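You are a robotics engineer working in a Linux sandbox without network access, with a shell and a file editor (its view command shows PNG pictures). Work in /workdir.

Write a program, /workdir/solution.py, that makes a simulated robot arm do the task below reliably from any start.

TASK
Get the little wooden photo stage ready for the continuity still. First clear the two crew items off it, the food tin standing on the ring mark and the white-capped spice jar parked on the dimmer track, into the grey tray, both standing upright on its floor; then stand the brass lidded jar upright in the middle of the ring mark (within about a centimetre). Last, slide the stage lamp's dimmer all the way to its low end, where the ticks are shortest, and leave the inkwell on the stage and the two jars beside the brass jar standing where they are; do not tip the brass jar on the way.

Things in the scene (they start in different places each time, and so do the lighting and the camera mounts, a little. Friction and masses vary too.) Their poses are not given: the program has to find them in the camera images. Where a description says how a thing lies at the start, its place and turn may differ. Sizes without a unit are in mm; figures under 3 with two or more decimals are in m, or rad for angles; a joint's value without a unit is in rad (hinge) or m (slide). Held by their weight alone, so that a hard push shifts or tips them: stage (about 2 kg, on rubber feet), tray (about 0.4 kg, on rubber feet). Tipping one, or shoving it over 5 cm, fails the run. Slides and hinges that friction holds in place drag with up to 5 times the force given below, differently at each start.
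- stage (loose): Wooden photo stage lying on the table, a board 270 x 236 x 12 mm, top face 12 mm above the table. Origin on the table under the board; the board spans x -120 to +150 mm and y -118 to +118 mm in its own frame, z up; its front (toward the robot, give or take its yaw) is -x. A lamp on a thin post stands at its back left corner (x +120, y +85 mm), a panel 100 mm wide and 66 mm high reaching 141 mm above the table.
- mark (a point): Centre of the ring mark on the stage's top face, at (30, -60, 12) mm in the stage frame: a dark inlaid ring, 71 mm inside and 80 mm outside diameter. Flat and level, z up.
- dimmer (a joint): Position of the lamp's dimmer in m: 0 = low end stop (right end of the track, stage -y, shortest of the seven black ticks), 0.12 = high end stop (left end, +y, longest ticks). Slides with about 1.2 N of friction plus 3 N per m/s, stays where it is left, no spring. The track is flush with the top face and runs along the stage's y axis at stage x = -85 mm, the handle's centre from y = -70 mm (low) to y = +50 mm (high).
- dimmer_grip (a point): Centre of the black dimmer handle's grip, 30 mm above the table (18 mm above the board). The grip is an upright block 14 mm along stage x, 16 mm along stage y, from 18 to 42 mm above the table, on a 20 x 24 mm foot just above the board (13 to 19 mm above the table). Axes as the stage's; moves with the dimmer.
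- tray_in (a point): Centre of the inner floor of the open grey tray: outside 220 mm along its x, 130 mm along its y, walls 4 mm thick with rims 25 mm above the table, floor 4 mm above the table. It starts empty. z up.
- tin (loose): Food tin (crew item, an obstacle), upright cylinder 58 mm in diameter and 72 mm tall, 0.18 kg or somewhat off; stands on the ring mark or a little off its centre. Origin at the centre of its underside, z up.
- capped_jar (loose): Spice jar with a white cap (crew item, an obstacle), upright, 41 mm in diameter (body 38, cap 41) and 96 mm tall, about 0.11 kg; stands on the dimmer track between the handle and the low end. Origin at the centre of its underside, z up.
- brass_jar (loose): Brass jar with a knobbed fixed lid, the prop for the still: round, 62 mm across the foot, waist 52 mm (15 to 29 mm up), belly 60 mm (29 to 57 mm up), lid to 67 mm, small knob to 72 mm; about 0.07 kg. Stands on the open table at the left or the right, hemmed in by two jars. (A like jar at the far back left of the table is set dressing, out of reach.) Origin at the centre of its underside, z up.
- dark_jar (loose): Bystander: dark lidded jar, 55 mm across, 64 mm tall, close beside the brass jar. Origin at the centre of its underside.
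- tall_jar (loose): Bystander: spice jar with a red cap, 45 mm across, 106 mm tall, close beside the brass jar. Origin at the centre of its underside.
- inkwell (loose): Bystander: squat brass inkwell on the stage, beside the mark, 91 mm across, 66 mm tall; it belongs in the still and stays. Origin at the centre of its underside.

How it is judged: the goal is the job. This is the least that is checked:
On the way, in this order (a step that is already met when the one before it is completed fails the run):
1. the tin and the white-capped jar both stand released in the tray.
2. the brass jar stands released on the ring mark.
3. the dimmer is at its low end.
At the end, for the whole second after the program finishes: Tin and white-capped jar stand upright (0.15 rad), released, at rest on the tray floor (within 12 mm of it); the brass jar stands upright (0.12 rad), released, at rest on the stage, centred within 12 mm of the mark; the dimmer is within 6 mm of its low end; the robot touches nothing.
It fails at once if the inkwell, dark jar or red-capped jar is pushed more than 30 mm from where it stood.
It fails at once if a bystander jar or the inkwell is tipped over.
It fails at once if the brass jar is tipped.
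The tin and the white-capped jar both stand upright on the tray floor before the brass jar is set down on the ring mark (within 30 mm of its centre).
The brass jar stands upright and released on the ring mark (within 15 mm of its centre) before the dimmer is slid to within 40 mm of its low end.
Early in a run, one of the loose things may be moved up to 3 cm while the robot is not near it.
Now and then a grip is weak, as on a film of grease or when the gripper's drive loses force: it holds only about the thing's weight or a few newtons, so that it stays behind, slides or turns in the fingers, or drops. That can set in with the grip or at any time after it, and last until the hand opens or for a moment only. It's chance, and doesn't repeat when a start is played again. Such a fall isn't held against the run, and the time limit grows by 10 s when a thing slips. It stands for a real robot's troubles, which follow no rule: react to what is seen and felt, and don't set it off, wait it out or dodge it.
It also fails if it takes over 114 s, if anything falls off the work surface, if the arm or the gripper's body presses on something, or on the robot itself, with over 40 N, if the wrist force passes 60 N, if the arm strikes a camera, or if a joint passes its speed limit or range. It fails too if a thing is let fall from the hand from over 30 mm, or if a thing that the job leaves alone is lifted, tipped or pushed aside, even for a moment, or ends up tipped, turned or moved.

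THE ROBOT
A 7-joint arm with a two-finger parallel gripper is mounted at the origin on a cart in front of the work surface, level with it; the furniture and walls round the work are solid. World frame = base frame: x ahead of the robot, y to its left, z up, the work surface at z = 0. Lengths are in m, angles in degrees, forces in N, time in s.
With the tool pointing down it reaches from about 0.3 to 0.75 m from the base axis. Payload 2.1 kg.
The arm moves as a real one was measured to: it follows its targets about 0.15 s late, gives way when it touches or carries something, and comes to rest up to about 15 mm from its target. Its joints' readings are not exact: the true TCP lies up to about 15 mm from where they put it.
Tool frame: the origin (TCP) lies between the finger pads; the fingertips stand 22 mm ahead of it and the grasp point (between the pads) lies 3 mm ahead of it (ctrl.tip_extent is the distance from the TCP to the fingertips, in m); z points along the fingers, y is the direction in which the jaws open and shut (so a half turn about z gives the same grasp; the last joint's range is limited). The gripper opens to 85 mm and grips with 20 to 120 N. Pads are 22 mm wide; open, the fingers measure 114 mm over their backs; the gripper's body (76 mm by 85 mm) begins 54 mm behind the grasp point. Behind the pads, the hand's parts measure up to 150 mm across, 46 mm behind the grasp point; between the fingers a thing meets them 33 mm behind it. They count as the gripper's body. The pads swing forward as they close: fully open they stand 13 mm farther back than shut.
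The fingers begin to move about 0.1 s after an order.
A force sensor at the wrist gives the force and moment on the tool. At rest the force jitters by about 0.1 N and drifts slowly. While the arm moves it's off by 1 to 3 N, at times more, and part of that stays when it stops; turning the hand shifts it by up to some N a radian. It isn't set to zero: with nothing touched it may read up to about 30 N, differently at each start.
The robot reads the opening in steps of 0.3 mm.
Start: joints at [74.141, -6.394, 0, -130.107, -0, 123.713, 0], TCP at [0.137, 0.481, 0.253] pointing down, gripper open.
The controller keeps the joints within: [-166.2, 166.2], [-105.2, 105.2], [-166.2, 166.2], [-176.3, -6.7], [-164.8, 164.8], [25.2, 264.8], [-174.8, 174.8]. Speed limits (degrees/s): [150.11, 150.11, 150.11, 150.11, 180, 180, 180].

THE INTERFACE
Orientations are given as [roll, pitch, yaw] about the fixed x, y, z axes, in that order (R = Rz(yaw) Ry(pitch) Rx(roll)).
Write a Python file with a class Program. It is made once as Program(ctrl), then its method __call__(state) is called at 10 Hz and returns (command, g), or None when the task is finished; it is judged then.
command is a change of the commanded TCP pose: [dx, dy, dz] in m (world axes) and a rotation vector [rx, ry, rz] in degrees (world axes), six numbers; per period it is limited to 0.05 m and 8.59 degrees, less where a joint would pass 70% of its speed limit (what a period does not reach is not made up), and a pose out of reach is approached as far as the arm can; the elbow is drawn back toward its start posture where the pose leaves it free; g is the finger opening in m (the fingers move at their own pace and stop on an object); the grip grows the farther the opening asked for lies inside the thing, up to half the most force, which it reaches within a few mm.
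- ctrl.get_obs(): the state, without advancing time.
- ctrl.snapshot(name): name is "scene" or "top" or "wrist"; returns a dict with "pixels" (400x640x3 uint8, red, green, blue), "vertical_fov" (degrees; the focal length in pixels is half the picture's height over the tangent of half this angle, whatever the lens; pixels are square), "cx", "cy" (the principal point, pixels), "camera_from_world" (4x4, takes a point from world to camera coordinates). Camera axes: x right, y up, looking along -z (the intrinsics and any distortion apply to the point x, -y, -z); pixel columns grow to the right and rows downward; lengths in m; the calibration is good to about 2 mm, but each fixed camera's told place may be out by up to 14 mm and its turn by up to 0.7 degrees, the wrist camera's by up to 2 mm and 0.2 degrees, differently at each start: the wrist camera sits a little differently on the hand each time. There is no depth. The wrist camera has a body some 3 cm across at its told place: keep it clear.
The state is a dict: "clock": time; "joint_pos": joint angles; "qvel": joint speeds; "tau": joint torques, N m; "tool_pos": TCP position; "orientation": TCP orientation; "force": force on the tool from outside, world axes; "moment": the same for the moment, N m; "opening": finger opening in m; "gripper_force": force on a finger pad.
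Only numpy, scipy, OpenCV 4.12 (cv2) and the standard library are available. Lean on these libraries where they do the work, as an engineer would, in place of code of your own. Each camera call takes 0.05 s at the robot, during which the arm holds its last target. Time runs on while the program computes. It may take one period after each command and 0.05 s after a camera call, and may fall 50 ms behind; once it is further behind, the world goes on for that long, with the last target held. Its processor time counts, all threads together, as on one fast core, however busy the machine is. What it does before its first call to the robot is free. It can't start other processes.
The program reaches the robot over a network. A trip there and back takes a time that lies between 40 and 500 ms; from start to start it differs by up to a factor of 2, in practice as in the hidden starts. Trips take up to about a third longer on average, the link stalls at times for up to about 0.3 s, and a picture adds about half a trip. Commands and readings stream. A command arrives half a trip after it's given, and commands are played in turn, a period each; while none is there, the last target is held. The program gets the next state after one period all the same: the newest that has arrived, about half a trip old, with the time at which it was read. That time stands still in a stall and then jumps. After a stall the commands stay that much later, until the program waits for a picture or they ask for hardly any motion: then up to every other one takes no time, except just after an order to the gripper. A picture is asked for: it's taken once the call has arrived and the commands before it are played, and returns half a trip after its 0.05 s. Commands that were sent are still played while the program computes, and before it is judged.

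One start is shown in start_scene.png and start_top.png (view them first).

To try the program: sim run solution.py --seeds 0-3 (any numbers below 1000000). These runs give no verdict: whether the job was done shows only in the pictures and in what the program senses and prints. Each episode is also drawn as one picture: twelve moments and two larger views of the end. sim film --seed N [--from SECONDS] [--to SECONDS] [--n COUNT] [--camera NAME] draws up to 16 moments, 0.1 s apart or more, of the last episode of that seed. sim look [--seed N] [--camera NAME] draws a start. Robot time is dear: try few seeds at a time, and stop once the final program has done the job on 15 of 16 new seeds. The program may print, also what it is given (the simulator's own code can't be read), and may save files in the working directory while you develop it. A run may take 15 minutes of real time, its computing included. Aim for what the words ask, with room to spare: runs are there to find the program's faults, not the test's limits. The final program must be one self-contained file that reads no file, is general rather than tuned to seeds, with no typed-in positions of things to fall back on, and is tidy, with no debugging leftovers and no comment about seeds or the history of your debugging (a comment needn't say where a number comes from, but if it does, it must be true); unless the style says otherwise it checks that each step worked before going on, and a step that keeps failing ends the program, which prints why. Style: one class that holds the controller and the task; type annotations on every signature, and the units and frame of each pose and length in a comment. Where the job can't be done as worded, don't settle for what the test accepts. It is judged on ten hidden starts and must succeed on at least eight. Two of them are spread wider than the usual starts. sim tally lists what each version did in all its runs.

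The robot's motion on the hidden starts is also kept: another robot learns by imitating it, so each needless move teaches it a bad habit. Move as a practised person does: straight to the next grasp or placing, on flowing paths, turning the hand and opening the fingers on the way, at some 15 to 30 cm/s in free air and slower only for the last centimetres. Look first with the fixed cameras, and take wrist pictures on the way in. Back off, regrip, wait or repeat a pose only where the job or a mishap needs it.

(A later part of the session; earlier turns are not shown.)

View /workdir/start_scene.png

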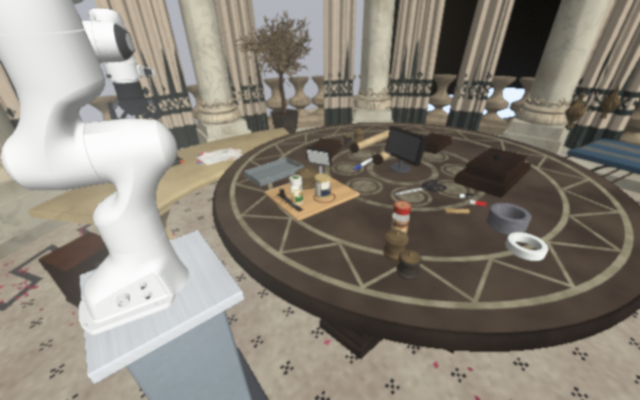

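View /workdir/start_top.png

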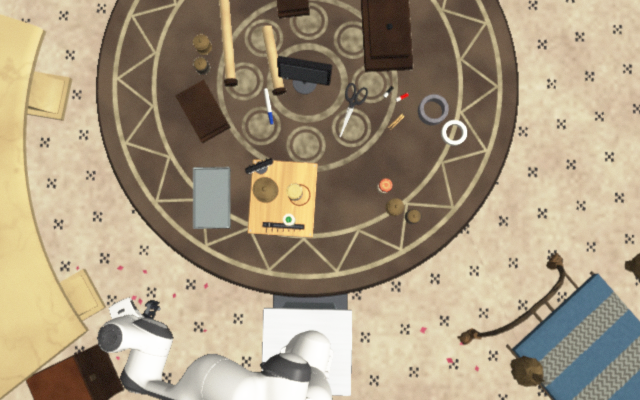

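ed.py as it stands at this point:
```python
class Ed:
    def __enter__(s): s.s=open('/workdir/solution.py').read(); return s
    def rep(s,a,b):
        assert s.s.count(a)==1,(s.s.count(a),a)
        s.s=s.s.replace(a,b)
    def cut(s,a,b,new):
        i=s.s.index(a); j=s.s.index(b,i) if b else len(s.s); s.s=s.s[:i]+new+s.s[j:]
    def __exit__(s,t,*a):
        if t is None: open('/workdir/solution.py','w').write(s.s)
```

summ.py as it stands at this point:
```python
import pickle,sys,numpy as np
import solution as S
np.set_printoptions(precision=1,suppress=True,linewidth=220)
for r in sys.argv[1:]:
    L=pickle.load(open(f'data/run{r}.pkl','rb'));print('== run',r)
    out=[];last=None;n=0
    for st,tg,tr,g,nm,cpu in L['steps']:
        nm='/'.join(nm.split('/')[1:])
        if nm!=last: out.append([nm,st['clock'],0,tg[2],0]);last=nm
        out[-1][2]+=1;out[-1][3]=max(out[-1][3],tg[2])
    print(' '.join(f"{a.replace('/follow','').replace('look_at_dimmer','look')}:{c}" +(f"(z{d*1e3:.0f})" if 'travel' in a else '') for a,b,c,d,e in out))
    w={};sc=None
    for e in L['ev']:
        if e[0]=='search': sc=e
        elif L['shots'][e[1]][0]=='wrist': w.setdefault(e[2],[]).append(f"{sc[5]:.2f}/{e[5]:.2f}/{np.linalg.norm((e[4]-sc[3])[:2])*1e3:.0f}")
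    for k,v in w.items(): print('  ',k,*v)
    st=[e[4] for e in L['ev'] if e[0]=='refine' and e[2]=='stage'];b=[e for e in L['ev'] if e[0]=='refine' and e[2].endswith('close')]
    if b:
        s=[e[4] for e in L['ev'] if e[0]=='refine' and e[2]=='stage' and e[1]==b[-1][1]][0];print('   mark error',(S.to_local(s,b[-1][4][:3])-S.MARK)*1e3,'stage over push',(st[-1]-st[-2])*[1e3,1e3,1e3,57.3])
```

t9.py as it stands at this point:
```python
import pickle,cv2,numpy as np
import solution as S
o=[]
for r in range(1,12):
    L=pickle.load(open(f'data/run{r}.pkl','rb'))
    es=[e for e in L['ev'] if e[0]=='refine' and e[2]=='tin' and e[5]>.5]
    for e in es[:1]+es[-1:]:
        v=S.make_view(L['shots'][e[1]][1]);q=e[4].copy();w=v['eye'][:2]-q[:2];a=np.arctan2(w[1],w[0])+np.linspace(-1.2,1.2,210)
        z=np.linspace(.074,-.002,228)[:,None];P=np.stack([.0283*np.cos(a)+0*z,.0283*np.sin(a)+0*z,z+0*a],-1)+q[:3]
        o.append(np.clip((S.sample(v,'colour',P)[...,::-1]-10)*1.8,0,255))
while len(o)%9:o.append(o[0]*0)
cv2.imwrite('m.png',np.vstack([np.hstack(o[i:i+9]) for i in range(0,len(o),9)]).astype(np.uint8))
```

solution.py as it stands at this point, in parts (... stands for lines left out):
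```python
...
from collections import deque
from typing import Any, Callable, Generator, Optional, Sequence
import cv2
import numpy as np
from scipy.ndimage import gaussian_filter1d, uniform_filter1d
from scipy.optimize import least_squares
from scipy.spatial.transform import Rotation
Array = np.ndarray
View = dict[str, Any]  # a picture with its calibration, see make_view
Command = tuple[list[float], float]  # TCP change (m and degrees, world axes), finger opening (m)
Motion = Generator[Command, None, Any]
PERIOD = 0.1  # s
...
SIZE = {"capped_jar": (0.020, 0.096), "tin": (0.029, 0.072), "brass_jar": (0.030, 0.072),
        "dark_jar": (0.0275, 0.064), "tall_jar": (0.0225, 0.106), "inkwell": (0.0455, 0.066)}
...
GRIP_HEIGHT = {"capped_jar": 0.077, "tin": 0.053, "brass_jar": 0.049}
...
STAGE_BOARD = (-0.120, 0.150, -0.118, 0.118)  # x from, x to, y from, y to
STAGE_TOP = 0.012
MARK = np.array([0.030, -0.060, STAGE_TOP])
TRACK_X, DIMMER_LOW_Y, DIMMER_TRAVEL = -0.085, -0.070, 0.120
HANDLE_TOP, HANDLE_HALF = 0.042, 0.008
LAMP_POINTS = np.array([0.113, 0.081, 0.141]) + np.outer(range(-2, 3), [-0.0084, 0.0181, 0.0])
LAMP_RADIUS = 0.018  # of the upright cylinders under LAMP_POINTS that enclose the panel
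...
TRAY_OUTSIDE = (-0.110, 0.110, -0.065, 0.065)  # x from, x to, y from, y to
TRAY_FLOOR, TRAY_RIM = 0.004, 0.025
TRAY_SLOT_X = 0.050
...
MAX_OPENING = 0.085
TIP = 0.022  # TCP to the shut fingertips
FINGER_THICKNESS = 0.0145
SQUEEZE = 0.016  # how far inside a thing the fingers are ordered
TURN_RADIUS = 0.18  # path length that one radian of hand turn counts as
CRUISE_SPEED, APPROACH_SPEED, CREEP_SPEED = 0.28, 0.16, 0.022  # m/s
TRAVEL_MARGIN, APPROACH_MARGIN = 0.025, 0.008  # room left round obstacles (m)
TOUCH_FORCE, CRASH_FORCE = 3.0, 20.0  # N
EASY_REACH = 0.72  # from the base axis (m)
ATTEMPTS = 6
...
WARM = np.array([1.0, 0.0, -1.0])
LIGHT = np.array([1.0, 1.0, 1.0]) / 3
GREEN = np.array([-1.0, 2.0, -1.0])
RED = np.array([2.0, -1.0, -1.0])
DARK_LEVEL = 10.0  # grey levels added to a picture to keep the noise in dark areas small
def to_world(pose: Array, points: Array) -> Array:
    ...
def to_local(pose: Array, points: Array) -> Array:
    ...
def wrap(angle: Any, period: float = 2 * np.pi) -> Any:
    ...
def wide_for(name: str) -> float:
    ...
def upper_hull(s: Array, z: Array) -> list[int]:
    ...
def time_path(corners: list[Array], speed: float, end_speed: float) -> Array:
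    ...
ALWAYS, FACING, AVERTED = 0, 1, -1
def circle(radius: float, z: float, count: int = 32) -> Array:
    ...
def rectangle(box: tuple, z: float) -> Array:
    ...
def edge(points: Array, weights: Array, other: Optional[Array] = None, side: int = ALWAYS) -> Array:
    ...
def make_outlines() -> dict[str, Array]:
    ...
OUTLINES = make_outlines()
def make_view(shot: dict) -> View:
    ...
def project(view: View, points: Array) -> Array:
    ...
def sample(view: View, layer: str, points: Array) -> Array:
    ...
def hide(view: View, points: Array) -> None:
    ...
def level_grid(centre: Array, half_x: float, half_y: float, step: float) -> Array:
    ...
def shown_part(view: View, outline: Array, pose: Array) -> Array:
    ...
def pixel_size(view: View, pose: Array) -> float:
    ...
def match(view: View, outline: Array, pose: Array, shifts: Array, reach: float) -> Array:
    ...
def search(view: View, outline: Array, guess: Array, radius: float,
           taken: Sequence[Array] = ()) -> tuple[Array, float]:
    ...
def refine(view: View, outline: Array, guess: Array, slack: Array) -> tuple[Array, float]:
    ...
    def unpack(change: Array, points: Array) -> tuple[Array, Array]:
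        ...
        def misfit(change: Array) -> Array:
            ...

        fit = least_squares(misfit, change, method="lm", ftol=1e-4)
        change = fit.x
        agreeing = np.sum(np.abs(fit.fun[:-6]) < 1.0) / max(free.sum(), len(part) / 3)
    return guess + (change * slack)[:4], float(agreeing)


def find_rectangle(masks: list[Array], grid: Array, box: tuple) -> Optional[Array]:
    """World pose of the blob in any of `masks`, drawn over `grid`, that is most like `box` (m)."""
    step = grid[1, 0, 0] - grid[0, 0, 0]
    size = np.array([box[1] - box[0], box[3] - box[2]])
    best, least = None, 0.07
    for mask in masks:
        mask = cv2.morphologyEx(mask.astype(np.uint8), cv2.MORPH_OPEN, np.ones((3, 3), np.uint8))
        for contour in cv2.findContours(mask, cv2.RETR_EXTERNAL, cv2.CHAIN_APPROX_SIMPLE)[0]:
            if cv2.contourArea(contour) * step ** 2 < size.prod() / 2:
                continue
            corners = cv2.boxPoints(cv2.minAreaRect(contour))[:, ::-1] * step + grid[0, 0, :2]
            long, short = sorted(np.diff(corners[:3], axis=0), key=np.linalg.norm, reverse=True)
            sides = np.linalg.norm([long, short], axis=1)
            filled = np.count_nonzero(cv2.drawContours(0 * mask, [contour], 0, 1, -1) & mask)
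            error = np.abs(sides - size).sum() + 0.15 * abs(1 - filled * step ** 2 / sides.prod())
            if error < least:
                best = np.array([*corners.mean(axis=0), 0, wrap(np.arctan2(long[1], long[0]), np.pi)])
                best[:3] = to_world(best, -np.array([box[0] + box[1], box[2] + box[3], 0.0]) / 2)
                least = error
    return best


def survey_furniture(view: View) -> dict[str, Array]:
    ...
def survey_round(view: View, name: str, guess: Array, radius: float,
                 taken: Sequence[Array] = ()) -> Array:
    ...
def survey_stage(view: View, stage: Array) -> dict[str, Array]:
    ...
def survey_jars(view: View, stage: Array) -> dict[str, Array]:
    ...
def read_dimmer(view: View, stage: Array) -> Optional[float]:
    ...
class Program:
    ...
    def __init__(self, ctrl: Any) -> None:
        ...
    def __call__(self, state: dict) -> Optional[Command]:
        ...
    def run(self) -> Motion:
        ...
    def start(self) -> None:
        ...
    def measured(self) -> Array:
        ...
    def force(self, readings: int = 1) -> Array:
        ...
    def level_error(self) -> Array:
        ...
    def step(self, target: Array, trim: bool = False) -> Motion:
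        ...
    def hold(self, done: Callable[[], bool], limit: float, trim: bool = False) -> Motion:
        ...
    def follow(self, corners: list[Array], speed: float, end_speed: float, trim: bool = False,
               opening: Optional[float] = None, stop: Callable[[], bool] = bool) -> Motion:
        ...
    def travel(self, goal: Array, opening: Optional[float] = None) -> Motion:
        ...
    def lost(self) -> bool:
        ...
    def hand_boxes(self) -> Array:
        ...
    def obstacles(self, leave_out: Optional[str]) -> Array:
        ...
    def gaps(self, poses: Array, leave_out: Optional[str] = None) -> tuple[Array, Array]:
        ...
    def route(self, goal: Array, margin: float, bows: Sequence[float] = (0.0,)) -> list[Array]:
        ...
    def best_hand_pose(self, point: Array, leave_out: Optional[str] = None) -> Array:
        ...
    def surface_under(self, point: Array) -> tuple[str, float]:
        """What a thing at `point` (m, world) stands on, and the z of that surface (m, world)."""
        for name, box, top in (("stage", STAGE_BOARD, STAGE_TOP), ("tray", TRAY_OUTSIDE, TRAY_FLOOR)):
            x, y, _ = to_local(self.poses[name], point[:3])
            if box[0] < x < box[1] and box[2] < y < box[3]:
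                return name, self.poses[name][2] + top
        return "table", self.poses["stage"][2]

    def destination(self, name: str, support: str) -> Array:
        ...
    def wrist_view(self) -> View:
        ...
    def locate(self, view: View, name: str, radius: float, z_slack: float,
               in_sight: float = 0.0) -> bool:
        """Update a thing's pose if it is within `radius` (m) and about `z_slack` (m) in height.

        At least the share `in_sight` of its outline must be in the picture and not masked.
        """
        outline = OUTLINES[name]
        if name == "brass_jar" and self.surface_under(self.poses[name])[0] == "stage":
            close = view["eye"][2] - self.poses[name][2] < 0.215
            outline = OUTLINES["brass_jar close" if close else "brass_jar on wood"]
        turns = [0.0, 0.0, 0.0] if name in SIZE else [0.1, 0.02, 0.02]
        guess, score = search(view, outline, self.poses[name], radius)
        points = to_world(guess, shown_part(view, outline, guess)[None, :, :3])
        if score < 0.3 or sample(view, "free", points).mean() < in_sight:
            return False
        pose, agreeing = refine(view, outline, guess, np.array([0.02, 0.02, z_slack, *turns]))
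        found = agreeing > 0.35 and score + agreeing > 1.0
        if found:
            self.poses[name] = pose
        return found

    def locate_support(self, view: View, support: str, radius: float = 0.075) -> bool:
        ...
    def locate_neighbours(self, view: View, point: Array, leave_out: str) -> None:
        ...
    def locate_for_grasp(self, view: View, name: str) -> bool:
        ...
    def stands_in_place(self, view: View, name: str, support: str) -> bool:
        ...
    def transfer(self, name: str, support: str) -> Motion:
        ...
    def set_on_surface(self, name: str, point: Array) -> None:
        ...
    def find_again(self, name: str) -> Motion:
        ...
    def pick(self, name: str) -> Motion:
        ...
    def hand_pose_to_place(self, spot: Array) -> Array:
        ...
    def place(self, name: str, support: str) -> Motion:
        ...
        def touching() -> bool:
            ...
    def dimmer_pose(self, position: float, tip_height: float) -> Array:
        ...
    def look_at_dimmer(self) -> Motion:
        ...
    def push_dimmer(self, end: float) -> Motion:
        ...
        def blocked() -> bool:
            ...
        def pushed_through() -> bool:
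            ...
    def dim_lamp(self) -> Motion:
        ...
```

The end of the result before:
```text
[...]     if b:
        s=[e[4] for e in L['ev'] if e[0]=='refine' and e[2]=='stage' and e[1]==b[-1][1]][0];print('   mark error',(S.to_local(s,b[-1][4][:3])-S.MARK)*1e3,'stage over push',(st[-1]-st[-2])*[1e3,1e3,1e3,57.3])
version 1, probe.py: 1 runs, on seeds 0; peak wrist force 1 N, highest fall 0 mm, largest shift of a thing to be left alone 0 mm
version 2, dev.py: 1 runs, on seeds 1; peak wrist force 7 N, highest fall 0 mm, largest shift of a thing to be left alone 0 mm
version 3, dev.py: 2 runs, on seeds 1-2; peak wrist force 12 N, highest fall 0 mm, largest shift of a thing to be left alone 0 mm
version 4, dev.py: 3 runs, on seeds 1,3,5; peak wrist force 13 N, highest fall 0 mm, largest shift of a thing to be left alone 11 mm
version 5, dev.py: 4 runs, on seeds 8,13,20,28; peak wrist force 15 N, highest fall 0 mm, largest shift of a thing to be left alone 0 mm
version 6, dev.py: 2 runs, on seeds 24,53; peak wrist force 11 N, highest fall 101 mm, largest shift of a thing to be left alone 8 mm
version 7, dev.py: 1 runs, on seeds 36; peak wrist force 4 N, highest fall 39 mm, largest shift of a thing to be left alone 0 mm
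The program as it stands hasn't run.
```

```bash
cd /workdir && python3 - <<'E'
from ed import Ed
with Ed() as e:
    e.rep("to_local(self.poses[name], point[:3])\n            if box","to_local(self.poses[name], np.array([*point[:2], 0.0]))\n            if box")
E
cat > t10.py <<'E'
import pickle,numpy as np,solution as S,glob,cv2
ims=[]
for r in range(13):
    try: L=pickle.load(open(f'data/run{r}.pkl','rb'))
    except Exception as x: continue
    for e in L['ev']:
        if e[0]=='refine' and e[2] in('tin','capped_jar') and L['shots'][e[1]][0]=='wrist' and e[5]>0.3:
            v=S.make_view(L['shots'][e[1]][1]); 
            if len(e)>6: v['free']=np.unpackbits(e[6]).reshape(400,640)
            R,H=S.SIZE[e[2]]
            g=S.level_grid(e[4][:3]+[0,0,H],.035,.035,.001); ins=np.linalg.norm(g[...,:2]-e[4][:2],axis=-1)<R*.8
            ins&=S.sample(v,'free',g)>0
            lg=S.sample(v,'log',g)
            if ins.sum()<50: continue
            l=(lg@S.LIGHT)[ins]; w=(lg@S.WARM)[ins]
            print(r,e[1],e[2],f"{e[5]:.2f} light p5-p50 {np.percentile(l,5)-np.median(l):.2f} p5-p95 {np.percentile(l,5)-np.percentile(l,95):.2f} warm {np.percentile(w,[3,50,97]).round(2)}")
            im=np.clip(S.sample(v,'colour',g)-10,0,255).astype(np.uint8)[...,::-1]; im=cv2.resize(im,(140,140)); cv2.putText(im,f"{r}.{e[1]}",(2,14),0,.5,(0,0,255),1); ims.append(im)
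while len(ims)%12: ims.append(ims[0]*0)
cv2.imwrite('m.png',np.vstack([np.hstack(ims[i:i+12]) for i in range(0,len(ims),12)]))
E
python3 t10.py
```

View /workdir/m.png

```text
0 2 capped_jar 1.00 light p5-p50 -0.37 p5-p95 -0.85 warm [-0.02  0.08  0.3 ]
0 4 capped_jar 1.00 light p5-p50 -0.36 p5-p95 -0.87 warm [-0.08  0.06  0.35]
0 5 tin 0.45 light p5-p50 -0.05 p5-p95 -0.07 warm [0.33 0.36 0.4 ]
0 6 tin 0.40 light p5-p50 -0.05 p5-p95 -0.07 warm [0.33 0.36 0.4 ]
0 7 tin 0.38 light p5-p50 -0.05 p5-p95 -0.07 warm [0.33 0.36 0.4 ]
0 8 tin 0.40 light p5-p50 -0.05 p5-p95 -0.07 warm [0.33 0.36 0.4 ]
1 2 capped_jar 1.00 light p5-p50 -0.58 p5-p95 -0.95 warm [-0.18  0.05  0.25]
1 4 capped_jar 0.98 light p5-p50 -0.62 p5-p95 -0.99 warm [-0.18  0.05  0.3 ]
1 5 tin 0.50 light p5-p50 -0.04 p5-p95 -0.07 warm [0.3  0.34 0.37]
1 6 capped_jar 0.98 light p5-p50 -0.60 p5-p95 -0.99 warm [-0.18  0.05  0.3 ]
1 7 tin 0.91 light p5-p50 -0.04 p5-p95 -0.06 warm [0.31 0.34 0.39]
2 2 capped_jar 1.00 light p5-p50 -0.45 p5-p95 -0.85 warm [-0.02  0.09  0.29]
2 2 tin 0.47 light p5-p50 -1.32 p5-p95 -1.44 warm [-0.24  0.46  0.54]
2 4 capped_jar 0.94 light p5-p50 -0.52 p5-p95 -0.89 warm [-0.1   0.08  0.33]
2 5 tin 0.75 light p5-p50 -0.02 p5-p95 -0.05 warm [0.36 0.39 0.42]
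2 6 capped_jar 1.00 light p5-p50 -0.28 p5-p95 -0.78 warm [-0.03  0.05  0.28]
2 7 tin 0.76 light p5-p50 -0.03 p5-p95 -0.06 warm [0.35 0.38 0.42]
3 2 capped_jar 1.00 light p5-p50 -0.57 p5-p95 -0.94 warm [-0.16  0.06  0.26]
3 2 tin 0.62 light p5-p50 -0.03 p5-p95 -0.06 warm [0.33 0.36 0.39]
3 4 capped_jar 0.98 light p5-p50 -0.54 p5-p95 -0.97 warm [-0.17  0.06  0.34]
3 5 tin 0.60 light p5-p50 -0.05 p5-p95 -0.10 warm [0.33 0.36 0.39]
3 6 tin 0.60 light p5-p50 -0.06 p5-p95 -0.11 warm [0.33 0.36 0.39]
3 7 tin 0.68 light p5-p50 -0.06 p5-p95 -0.11 warm [0.33 0.36 0.39]
3 8 capped_jar 0.87 light p5-p50 -0.74 p5-p95 -1.01 warm [-0.17  0.05  0.3 ]
3 9 tin 0.86 light p5-p50 -0.04 p5-p95 -0.08 warm [0.33 0.36 0.41]
4 2 capped_jar 1.00 light p5-p50 -0.57 p5-p95 -0.90 warm [-0.2   0.02  0.24]
4 4 capped_jar 0.95 light p5-p50 -0.42 p5-p95 -1.00 warm [-0.2  -0.02  0.32]
4 5 tin 0.60 light p5-p50 -0.02 p5-p95 -0.04 warm [0.28 0.31 0.35]
4 7 tin 0.80 light p5-p50 -0.04 p5-p95 -0.06 warm [0.28 0.31 0.37]
5 2 capped_jar 1.00 light p5-p50 -0.46 p5-p95 -0.85 warm [-0.02  0.09  0.29]
5 4 capped_jar 1.00 light p5-p50 -0.50 p5-p95 -0.90 warm [-0.1   0.08  0.36]
5 5 tin 0.82 light p5-p50 -0.03 p5-p95 -0.05 warm [0.33 0.36 0.4 ]
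5 6 capped_jar 1.00 light p5-p50 -0.28 p5-p95 -0.79 warm [-0.04  0.04  0.24]
5 7 tin 0.96 light p5-p50 -0.04 p5-p95 -0.07 warm [0.34 0.38 0.42]
6 2 capped_jar 0.98 light p5-p50 -0.51 p5-p95 -0.97 warm [-0.17  0.07  0.26]
6 4 capped_jar 0.98 light p5-p50 -0.62 p5-p95 -1.00 warm [-0.17  0.08  0.33]
6 5 tin 0.80 light p5-p50 -0.02 p5-p95 -0.05 warm [0.32 0.35 0.39]
6 6 capped_jar 1.00 light p5-p50 -0.39 p5-p95 -1.00 warm [-0.17  0.01  0.36]
6 7 tin 1.00 light p5-p50 -0.03 p5-p95 -0.05 warm [0.3  0.35 0.39]
7 2 capped_jar 1.00 light p5-p50 -0.46 p5-p95 -0.85 warm [-0.03  0.07  0.28]
7 4 capped_jar 1.00 light p5-p50 -0.53 p5-p95 -0.91 warm [-0.13  0.05  0.29]
7 5 tin 0.72 light p5-p50 -0.02 p5-p95 -0.04 warm [0.32 0.35 0.38]
7 6 capped_jar 1.00 light p5-p50 -0.48 p5-p95 -0.90 warm [-0.11  0.05  0.29]
7 7 tin 0.95 light p5-p50 -0.03 p5-p95 -0.05 warm [0.31 0.34 0.39]
8 2 capped_jar 0.91 light p5-p50 -0.47 p5-p95 -0.84 warm [-0.03  0.09  0.23]
8 4 capped_jar 0.96 light p5-p50 -0.51 p5-p95 -0.89 warm [-0.1   0.09  0.29]
8 5 tin 0.75 light p5-p50 -0.05 p5-p95 -0.09 warm [0.32 0.35 0.38]
8 6 capped_jar 1.00 light p5-p50 -0.47 p5-p95 -0.89 warm [-0.09  0.07  0.29]
8 7 tin 0.78 light p5-p50 -0.04 p5-p95 -0.09 warm [0.32 0.35 0.39]
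9 2 capped_jar 1.00 light p5-p50 -0.55 p5-p95 -0.97 warm [-0.21  0.02  0.21]
9 2 tin 0.55 light p5-p50 -0.02 p5-p95 -0.05 warm [0.28 0.31 0.34]
9 4 capped_jar 0.95 light p5-p50 -0.49 p5-p95 -0.97 warm [-0.21  0.    0.28]
9 5 tin 0.57 light p5-p50 -0.03 p5-p95 -0.05 warm [0.26 0.3  0.33]
9 6 capped_jar 0.96 light p5-p50 -0.58 p5-p95 -0.99 warm [-0.22  0.01  0.29]
9 7 tin 0.86 light p5-p50 -0.02 p5-p95 -0.05 warm [0.27 0.3  0.35]
10 2 capped_jar 1.00 light p5-p50 -0.56 p5-p95 -0.96 warm [-0.18  0.05  0.27]
10 4 capped_jar 1.00 light p5-p50 -0.59 p5-p95 -0.99 warm [-0.18  0.07  0.32]
10 5 tin 0.78 light p5-p50 -0.03 p5-p95 -0.05 warm [0.32 0.35 0.38]
11 2 capped_jar 1.00 light p5-p50 -0.44 p5-p95 -0.80 warm [0.   0.06 0.28]
11 4 capped_jar 1.00 light p5-p50 -0.42 p5-p95 -0.85 warm [-0.07  0.06  0.32]
11 5 tin 0.82 light p5-p50 -0.04 p5-p95 -0.06 warm [0.33 0.36 0.39]
11 6 tin 0.42 light p5-p50 -0.52 p5-p95 -0.98 warm [-0.32  0.03  0.45]
11 8 tin 0.40 light p5-p50 -0.27 p5-p95 -1.08 warm [-0.37  0.02  0.45]
12 2 capped_jar 1.00 light p5-p50 -0.57 p5-p95 -0.95 warm [-0.19  0.04  0.23]
```

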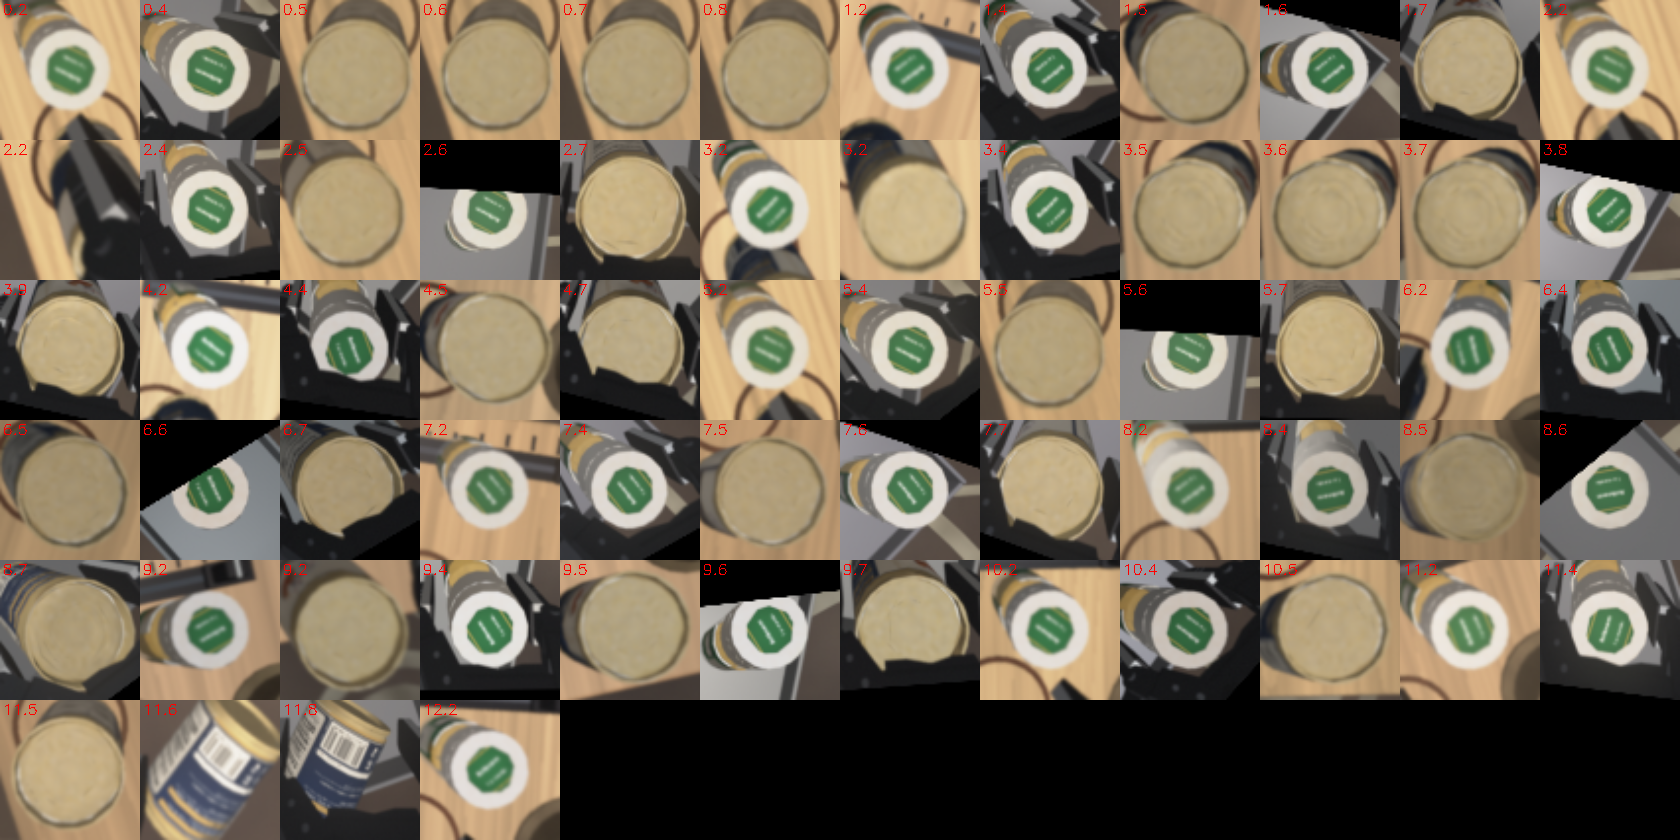

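```bash
cd /workdir && python3 - <<'E'
from ed import Ed
with Ed() as e:
    e.rep('''def find_rectangle(''','''def lid_is_plain(view: View, pose: Array) -> bool:
    """Whether the tin at `pose` (world) shows its lid of one colour, rather than its label."""
    rings = [circle(radius, SIZE["tin"][1])[:, :3] for radius in (0.007, 0.014, 0.021)]
    points = to_world(pose, np.array(rings))
    warmth = (sample(view, "log", points) @ WARM)[sample(view, "free", points) > 0]
    return len(warmth) > 20 and np.ptp(np.percentile(warmth, [5, 95])) < 0.3


def find_rectangle(''')
    e.rep('''        found = agreeing > 0.35 and score + agreeing > 1.0
''','''        found = (agreeing > 0.35 and score + agreeing > 1.0
                 and (name != "tin" or lid_is_plain(view, pose)))
''')
E
cat solution.py devtail.py > dev.py; sim run dev.py --seeds 200-203; python3 summ.py 13 14 15 16
```

```text
seed 200: ran (36.82 s, 0.1 s of it while the program computed)
  peaks (forces smoothed over 0.04 s; joint_speed as a share of its limit): {'wrist_N': 10.22, 'joint_speed': 0.44}
  printed:
    The dimmer is 0.0 mm from its low end.
    Done at 35.4 s.
    log 15 lag 0.45
seed 201: ran (35.87 s, 0.19 s of it while the program computed)
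  peaks (forces smoothed over 0.04 s; joint_speed as a share of its limit): {'wrist_N': 9.95, 'joint_speed': 0.35}
  printed:
    The dimmer is 0.5 mm from its low end.
    Done at 34.5 s.
    log 13 lag 0.46
seed 202: ran (37.48 s, 0.19 s of it while the program computed)
  peaks (forces smoothed over 0.04 s; joint_speed as a share of its limit): {'wrist_N': 9.29, 'joint_speed': 0.25}
  printed:
    The dimmer is 0.0 mm from its low end.
    Done at 36.1 s.
    log 14 lag 0.49
seed 203: ran (37.15 s, 0.17 s of it while the program computed)
  peaks (forces smoothed over 0.04 s; joint_speed as a share of its limit): {'wrist_N': 10.04, 'joint_speed': 0.41}
  printed:
    The dimmer is 0.0 mm from its low end.
    Done at 35.8 s.
    log 16 lag 0.45
seed 200 drawn, picture: /workdir/pics/film_18_200.png
seed 201 drawn, picture: /workdir/pics/film_18_201.png
seed 202 drawn, picture: /workdir/pics/film_18_202.png
seed 203 drawn, picture: /workdir/pics/film_18_203.png
4 run
== run 13
pick/travel:28(z251) pick:11 pick/hold:6 place/travel:18(z135) place:9 place:10 pick/travel:20(z155) pick:11 pick/hold:5 place/travel:18(z117) place:9 place:10 pick/travel:32(z143) pick:12 pick/hold:7 place/travel:22(z155) place:9 place:10 look/travel:17(z132) push_dimmer:19 push_dimmer:10 push_dimmer:9 :1
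   stage 0.86/0.88/21 0.79/0.77/4 0.91/0.96/0 0.72/0.75/1 0.97/0.90/7 1.00/0.93/4
   capped_jar 1.00/1.00/1 1.00/0.94/3 0.87/0.97/1
   tray 0.97/1.00/27 1.00/1.00/2
   tin 0.83/0.80/5 0.89/0.80/2
   brass_jar 0.91/1.00/6
   dark_jar 0.90/0.91/4
   tall_jar 1.00/1.00/5
   brass_jar close 0.44/0.94/2
   mark error [2.  2.1 0.6] stage over push [-3.6 -0.3 -1.6 -0. ]
== run 14
pick/travel:29(z251) pick:11 pick/hold:7 place/travel:19(z147) place:9 place:9 pick/travel:23(z159) pick:11 pick/hold:6 place/travel:24(z157) place:9 place:10 pick/travel:33(z147) pick:12 pick/hold:6 place/travel:19(z139) place:9 place:10 look/travel:17(z132) push_dimmer:19 push_dimmer:5 push_dimmer:9 :1
   stage 0.87/0.89/10 0.81/0.84/4 0.84/0.88/1 0.75/0.78/2 0.93/0.91/8 1.00/0.93/4
   capped_jar 1.00/1.00/1 0.99/1.00/2 1.00/1.00/2
   tray 1.00/1.00/19 1.00/1.00/5
   tin 0.82/0.85/4 1.00/0.57/2
   inkwell 0.60/0.52/3
   brass_jar 0.92/1.00/3
   dark_jar 0.93/1.00/2
   tall_jar 1.00/1.00/2
   brass_jar close 0.74/0.94/3
   mark error [ 3.3 -3.1  1. ] stage over push [-4.  -0.7 -1.3 -0.1]
== run 15
pick/travel:26(z251) pick:11 pick/hold:6 place/travel:19(z138) place:10 place:9 pick/travel:19(z157) pick:11 pick/hold:5 place/travel:17(z113) place:9 place:10 pick/travel:33(z145) pick:12 pick/hold:7 place/travel:24(z154) place:9 place:12 look/travel:17(z136) push_dimmer:19 push_dimmer:14 push_dimmer:9 :1
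   stage 0.85/0.82/13 0.84/0.80/4 0.89/0.92/1 0.85/0.82/2 0.90/0.90/6 0.99/0.97/4
   capped_jar 0.99/1.00/3 0.99/0.98/1
   tray 1.00/1.00/29 1.00/1.00/3
   tin 0.63/0.80/4 0.95/0.95/2
   brass_jar 0.93/1.00/7
   dark_jar 0.84/1.00/0
   tall_jar 0.81/1.00/3
   brass_jar close 0.47/0.84/3
   mark error [ 1.8 -1.8  2.4] stage over push [-3.7  0.2 -1.6  0.4]
== run 16
pick/travel:32(z251) pick:12 pick/hold:9 place/travel:14(z138) place:9 place:9 pick/travel:17(z157) pick:11 pick/hold:5 place/travel:13(z112) place:9 place:10 pick/travel:28(z154) pick:12 pick/hold:7 place/travel:25(z180) place:9 place/hold:12 place:8 look/travel:17(z137) push_dimmer:20 push_dimmer:7 push_dimmer:9 :1
   stage 0.85/0.86/39 0.83/0.83/4 0.91/0.91/2 0.87/0.84/2 0.94/0.91/6 0.97/0.97/4
   capped_jar 1.00/1.00/3 1.00/0.98/2
   tray 0.97/1.00/16 0.97/1.00/3
   tin 0.82/0.80/1 0.92/0.79/0
   brass_jar 0.93/1.00/6
   dark_jar 0.89/0.97/1
   tall_jar 0.97/1.00/1
   brass_jar close 0.52/0.75/2
   mark error [-0.5  0.8  4.2] stage over push [-3.4  0.9 -2.2 -0.2]
```

```bash
cd /workdir && cat > t11.py <<'E'
import pickle,numpy as np,sys
for r in map(int,sys.argv[1:]):
    L=pickle.load(open(f'data/run{r}.pkl','rb'));out=[];cur=[]
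    for st,tg,tr,g,nm,cpu in L['steps']:
        if 'place' in nm and 0.01<g<0.05: cur.append((st['gripper_force'],st['opening']*1e3))
        elif cur:
            c=np.array(cur[3:]); cur=[]
            if len(c): out.append(f"F{c[:,0].min():.0f}-{c[:,0].max():.0f} w{c[:,1].min():.1f}-{c[:,1].max():.1f}")
    print(r,out)
E
python3 t11.py $(seq 0 16)
cat > staytail.py <<'E'

_D=Program
class Program(_D):
    def __init__(s,c): super().__init__(c); s._n={}; 
    def __call__(s,st):
        r=super().__call__(st)
        if r is not None and s.held:
            k=s._n[s.held]=s._n.get(s.held,0)+1
            if k<7: return r[0],s.held_width+.003
        return r
E
cat solution.py devtail.py staytail.py > dev.py; sim run dev.py --seeds 204; python3 summ.py 17
```

```text
0 ['F60-61 w39.0-39.0']
1 ['F60-61 w39.0-39.0', 'F64-64 w56.3-56.3']
2 ['F60-60 w39.0-39.0', 'F64-64 w56.3-56.3']
3 ['F60-60 w39.0-39.0', 'F64-64 w56.3-56.3', 'F63-63 w53.9-53.9']
4 ['F15-16 w39.7-39.7', 'F64-64 w56.3-56.3', 'F63-63 w53.6-53.9']
5 ['F60-60 w39.0-39.0', 'F64-64 w56.3-56.3', 'F63-63 w53.9-53.9', 'F63-63 w53.9-53.9', 'F63-64 w55.6-55.6']
6 ['F60-60 w39.0-39.0', 'F64-64 w56.3-56.3', 'F63-63 w53.9-53.9']
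7 ['F60-60 w39.0-39.0', 'F64-64 w56.3-56.3', 'F63-63 w54.2-54.2']
8 ['F60-60 w39.0-39.0', 'F17-66 w55.9-57.0', 'F63-63 w53.9-53.9']
9 ['F36-37 w39.3-39.3', 'F64-64 w56.3-56.3', 'F28-31 w54.6-54.6']
10 ['F60-60 w39.0-39.0', 'F0-64 w56.3-62.4']
11 ['F60-60 w39.0-39.0', 'F0-64 w56.3-62.4', 'F57-59 w58.0-58.3', 'F0-63 w49.2-60.0']
12 ['F0-60 w34.2-45.1']
13 ['F60-61 w39.0-39.0', 'F63-64 w56.3-56.3', 'F62-63 w53.2-53.2']
14 ['F60-60 w39.0-39.0', 'F64-64 w56.3-56.3', 'F63-63 w53.9-53.9']
15 ['F60-60 w39.0-39.0', 'F63-64 w56.3-56.3', 'F63-63 w53.9-53.9']
16 ['F60-60 w39.0-39.0', 'F63-64 w56.6-56.6', 'F6-63 w53.9-55.6']
seed 204: ran (11.85 s, 0.21 s of it while the program computed)
  peaks (forces smoothed over 0.04 s; joint_speed as a share of its limit): {'wrist_N': 3.61, 'joint_speed': 0.22}
  printed:
    At 7.7 s the capped_jar slipped from the hand.
    Stopped at 9.9 s: the capped_jar is nowhere to be seen standing.
    log 17 lag 0.57
seed 204 drawn, picture: /workdir/pics/film_19_204.png
1 run
== run 17
pick/travel:32(z251) pick:11 pick/hold:8 place/travel:12(z135) pick/travel:10(z170) pick/find_again/travel:8(z250) :1
   stage 0.79/0.87/11
   capped_jar 1.00/1.00/1 0.50/0.36/2
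   tin 0.71/0.50/3
```

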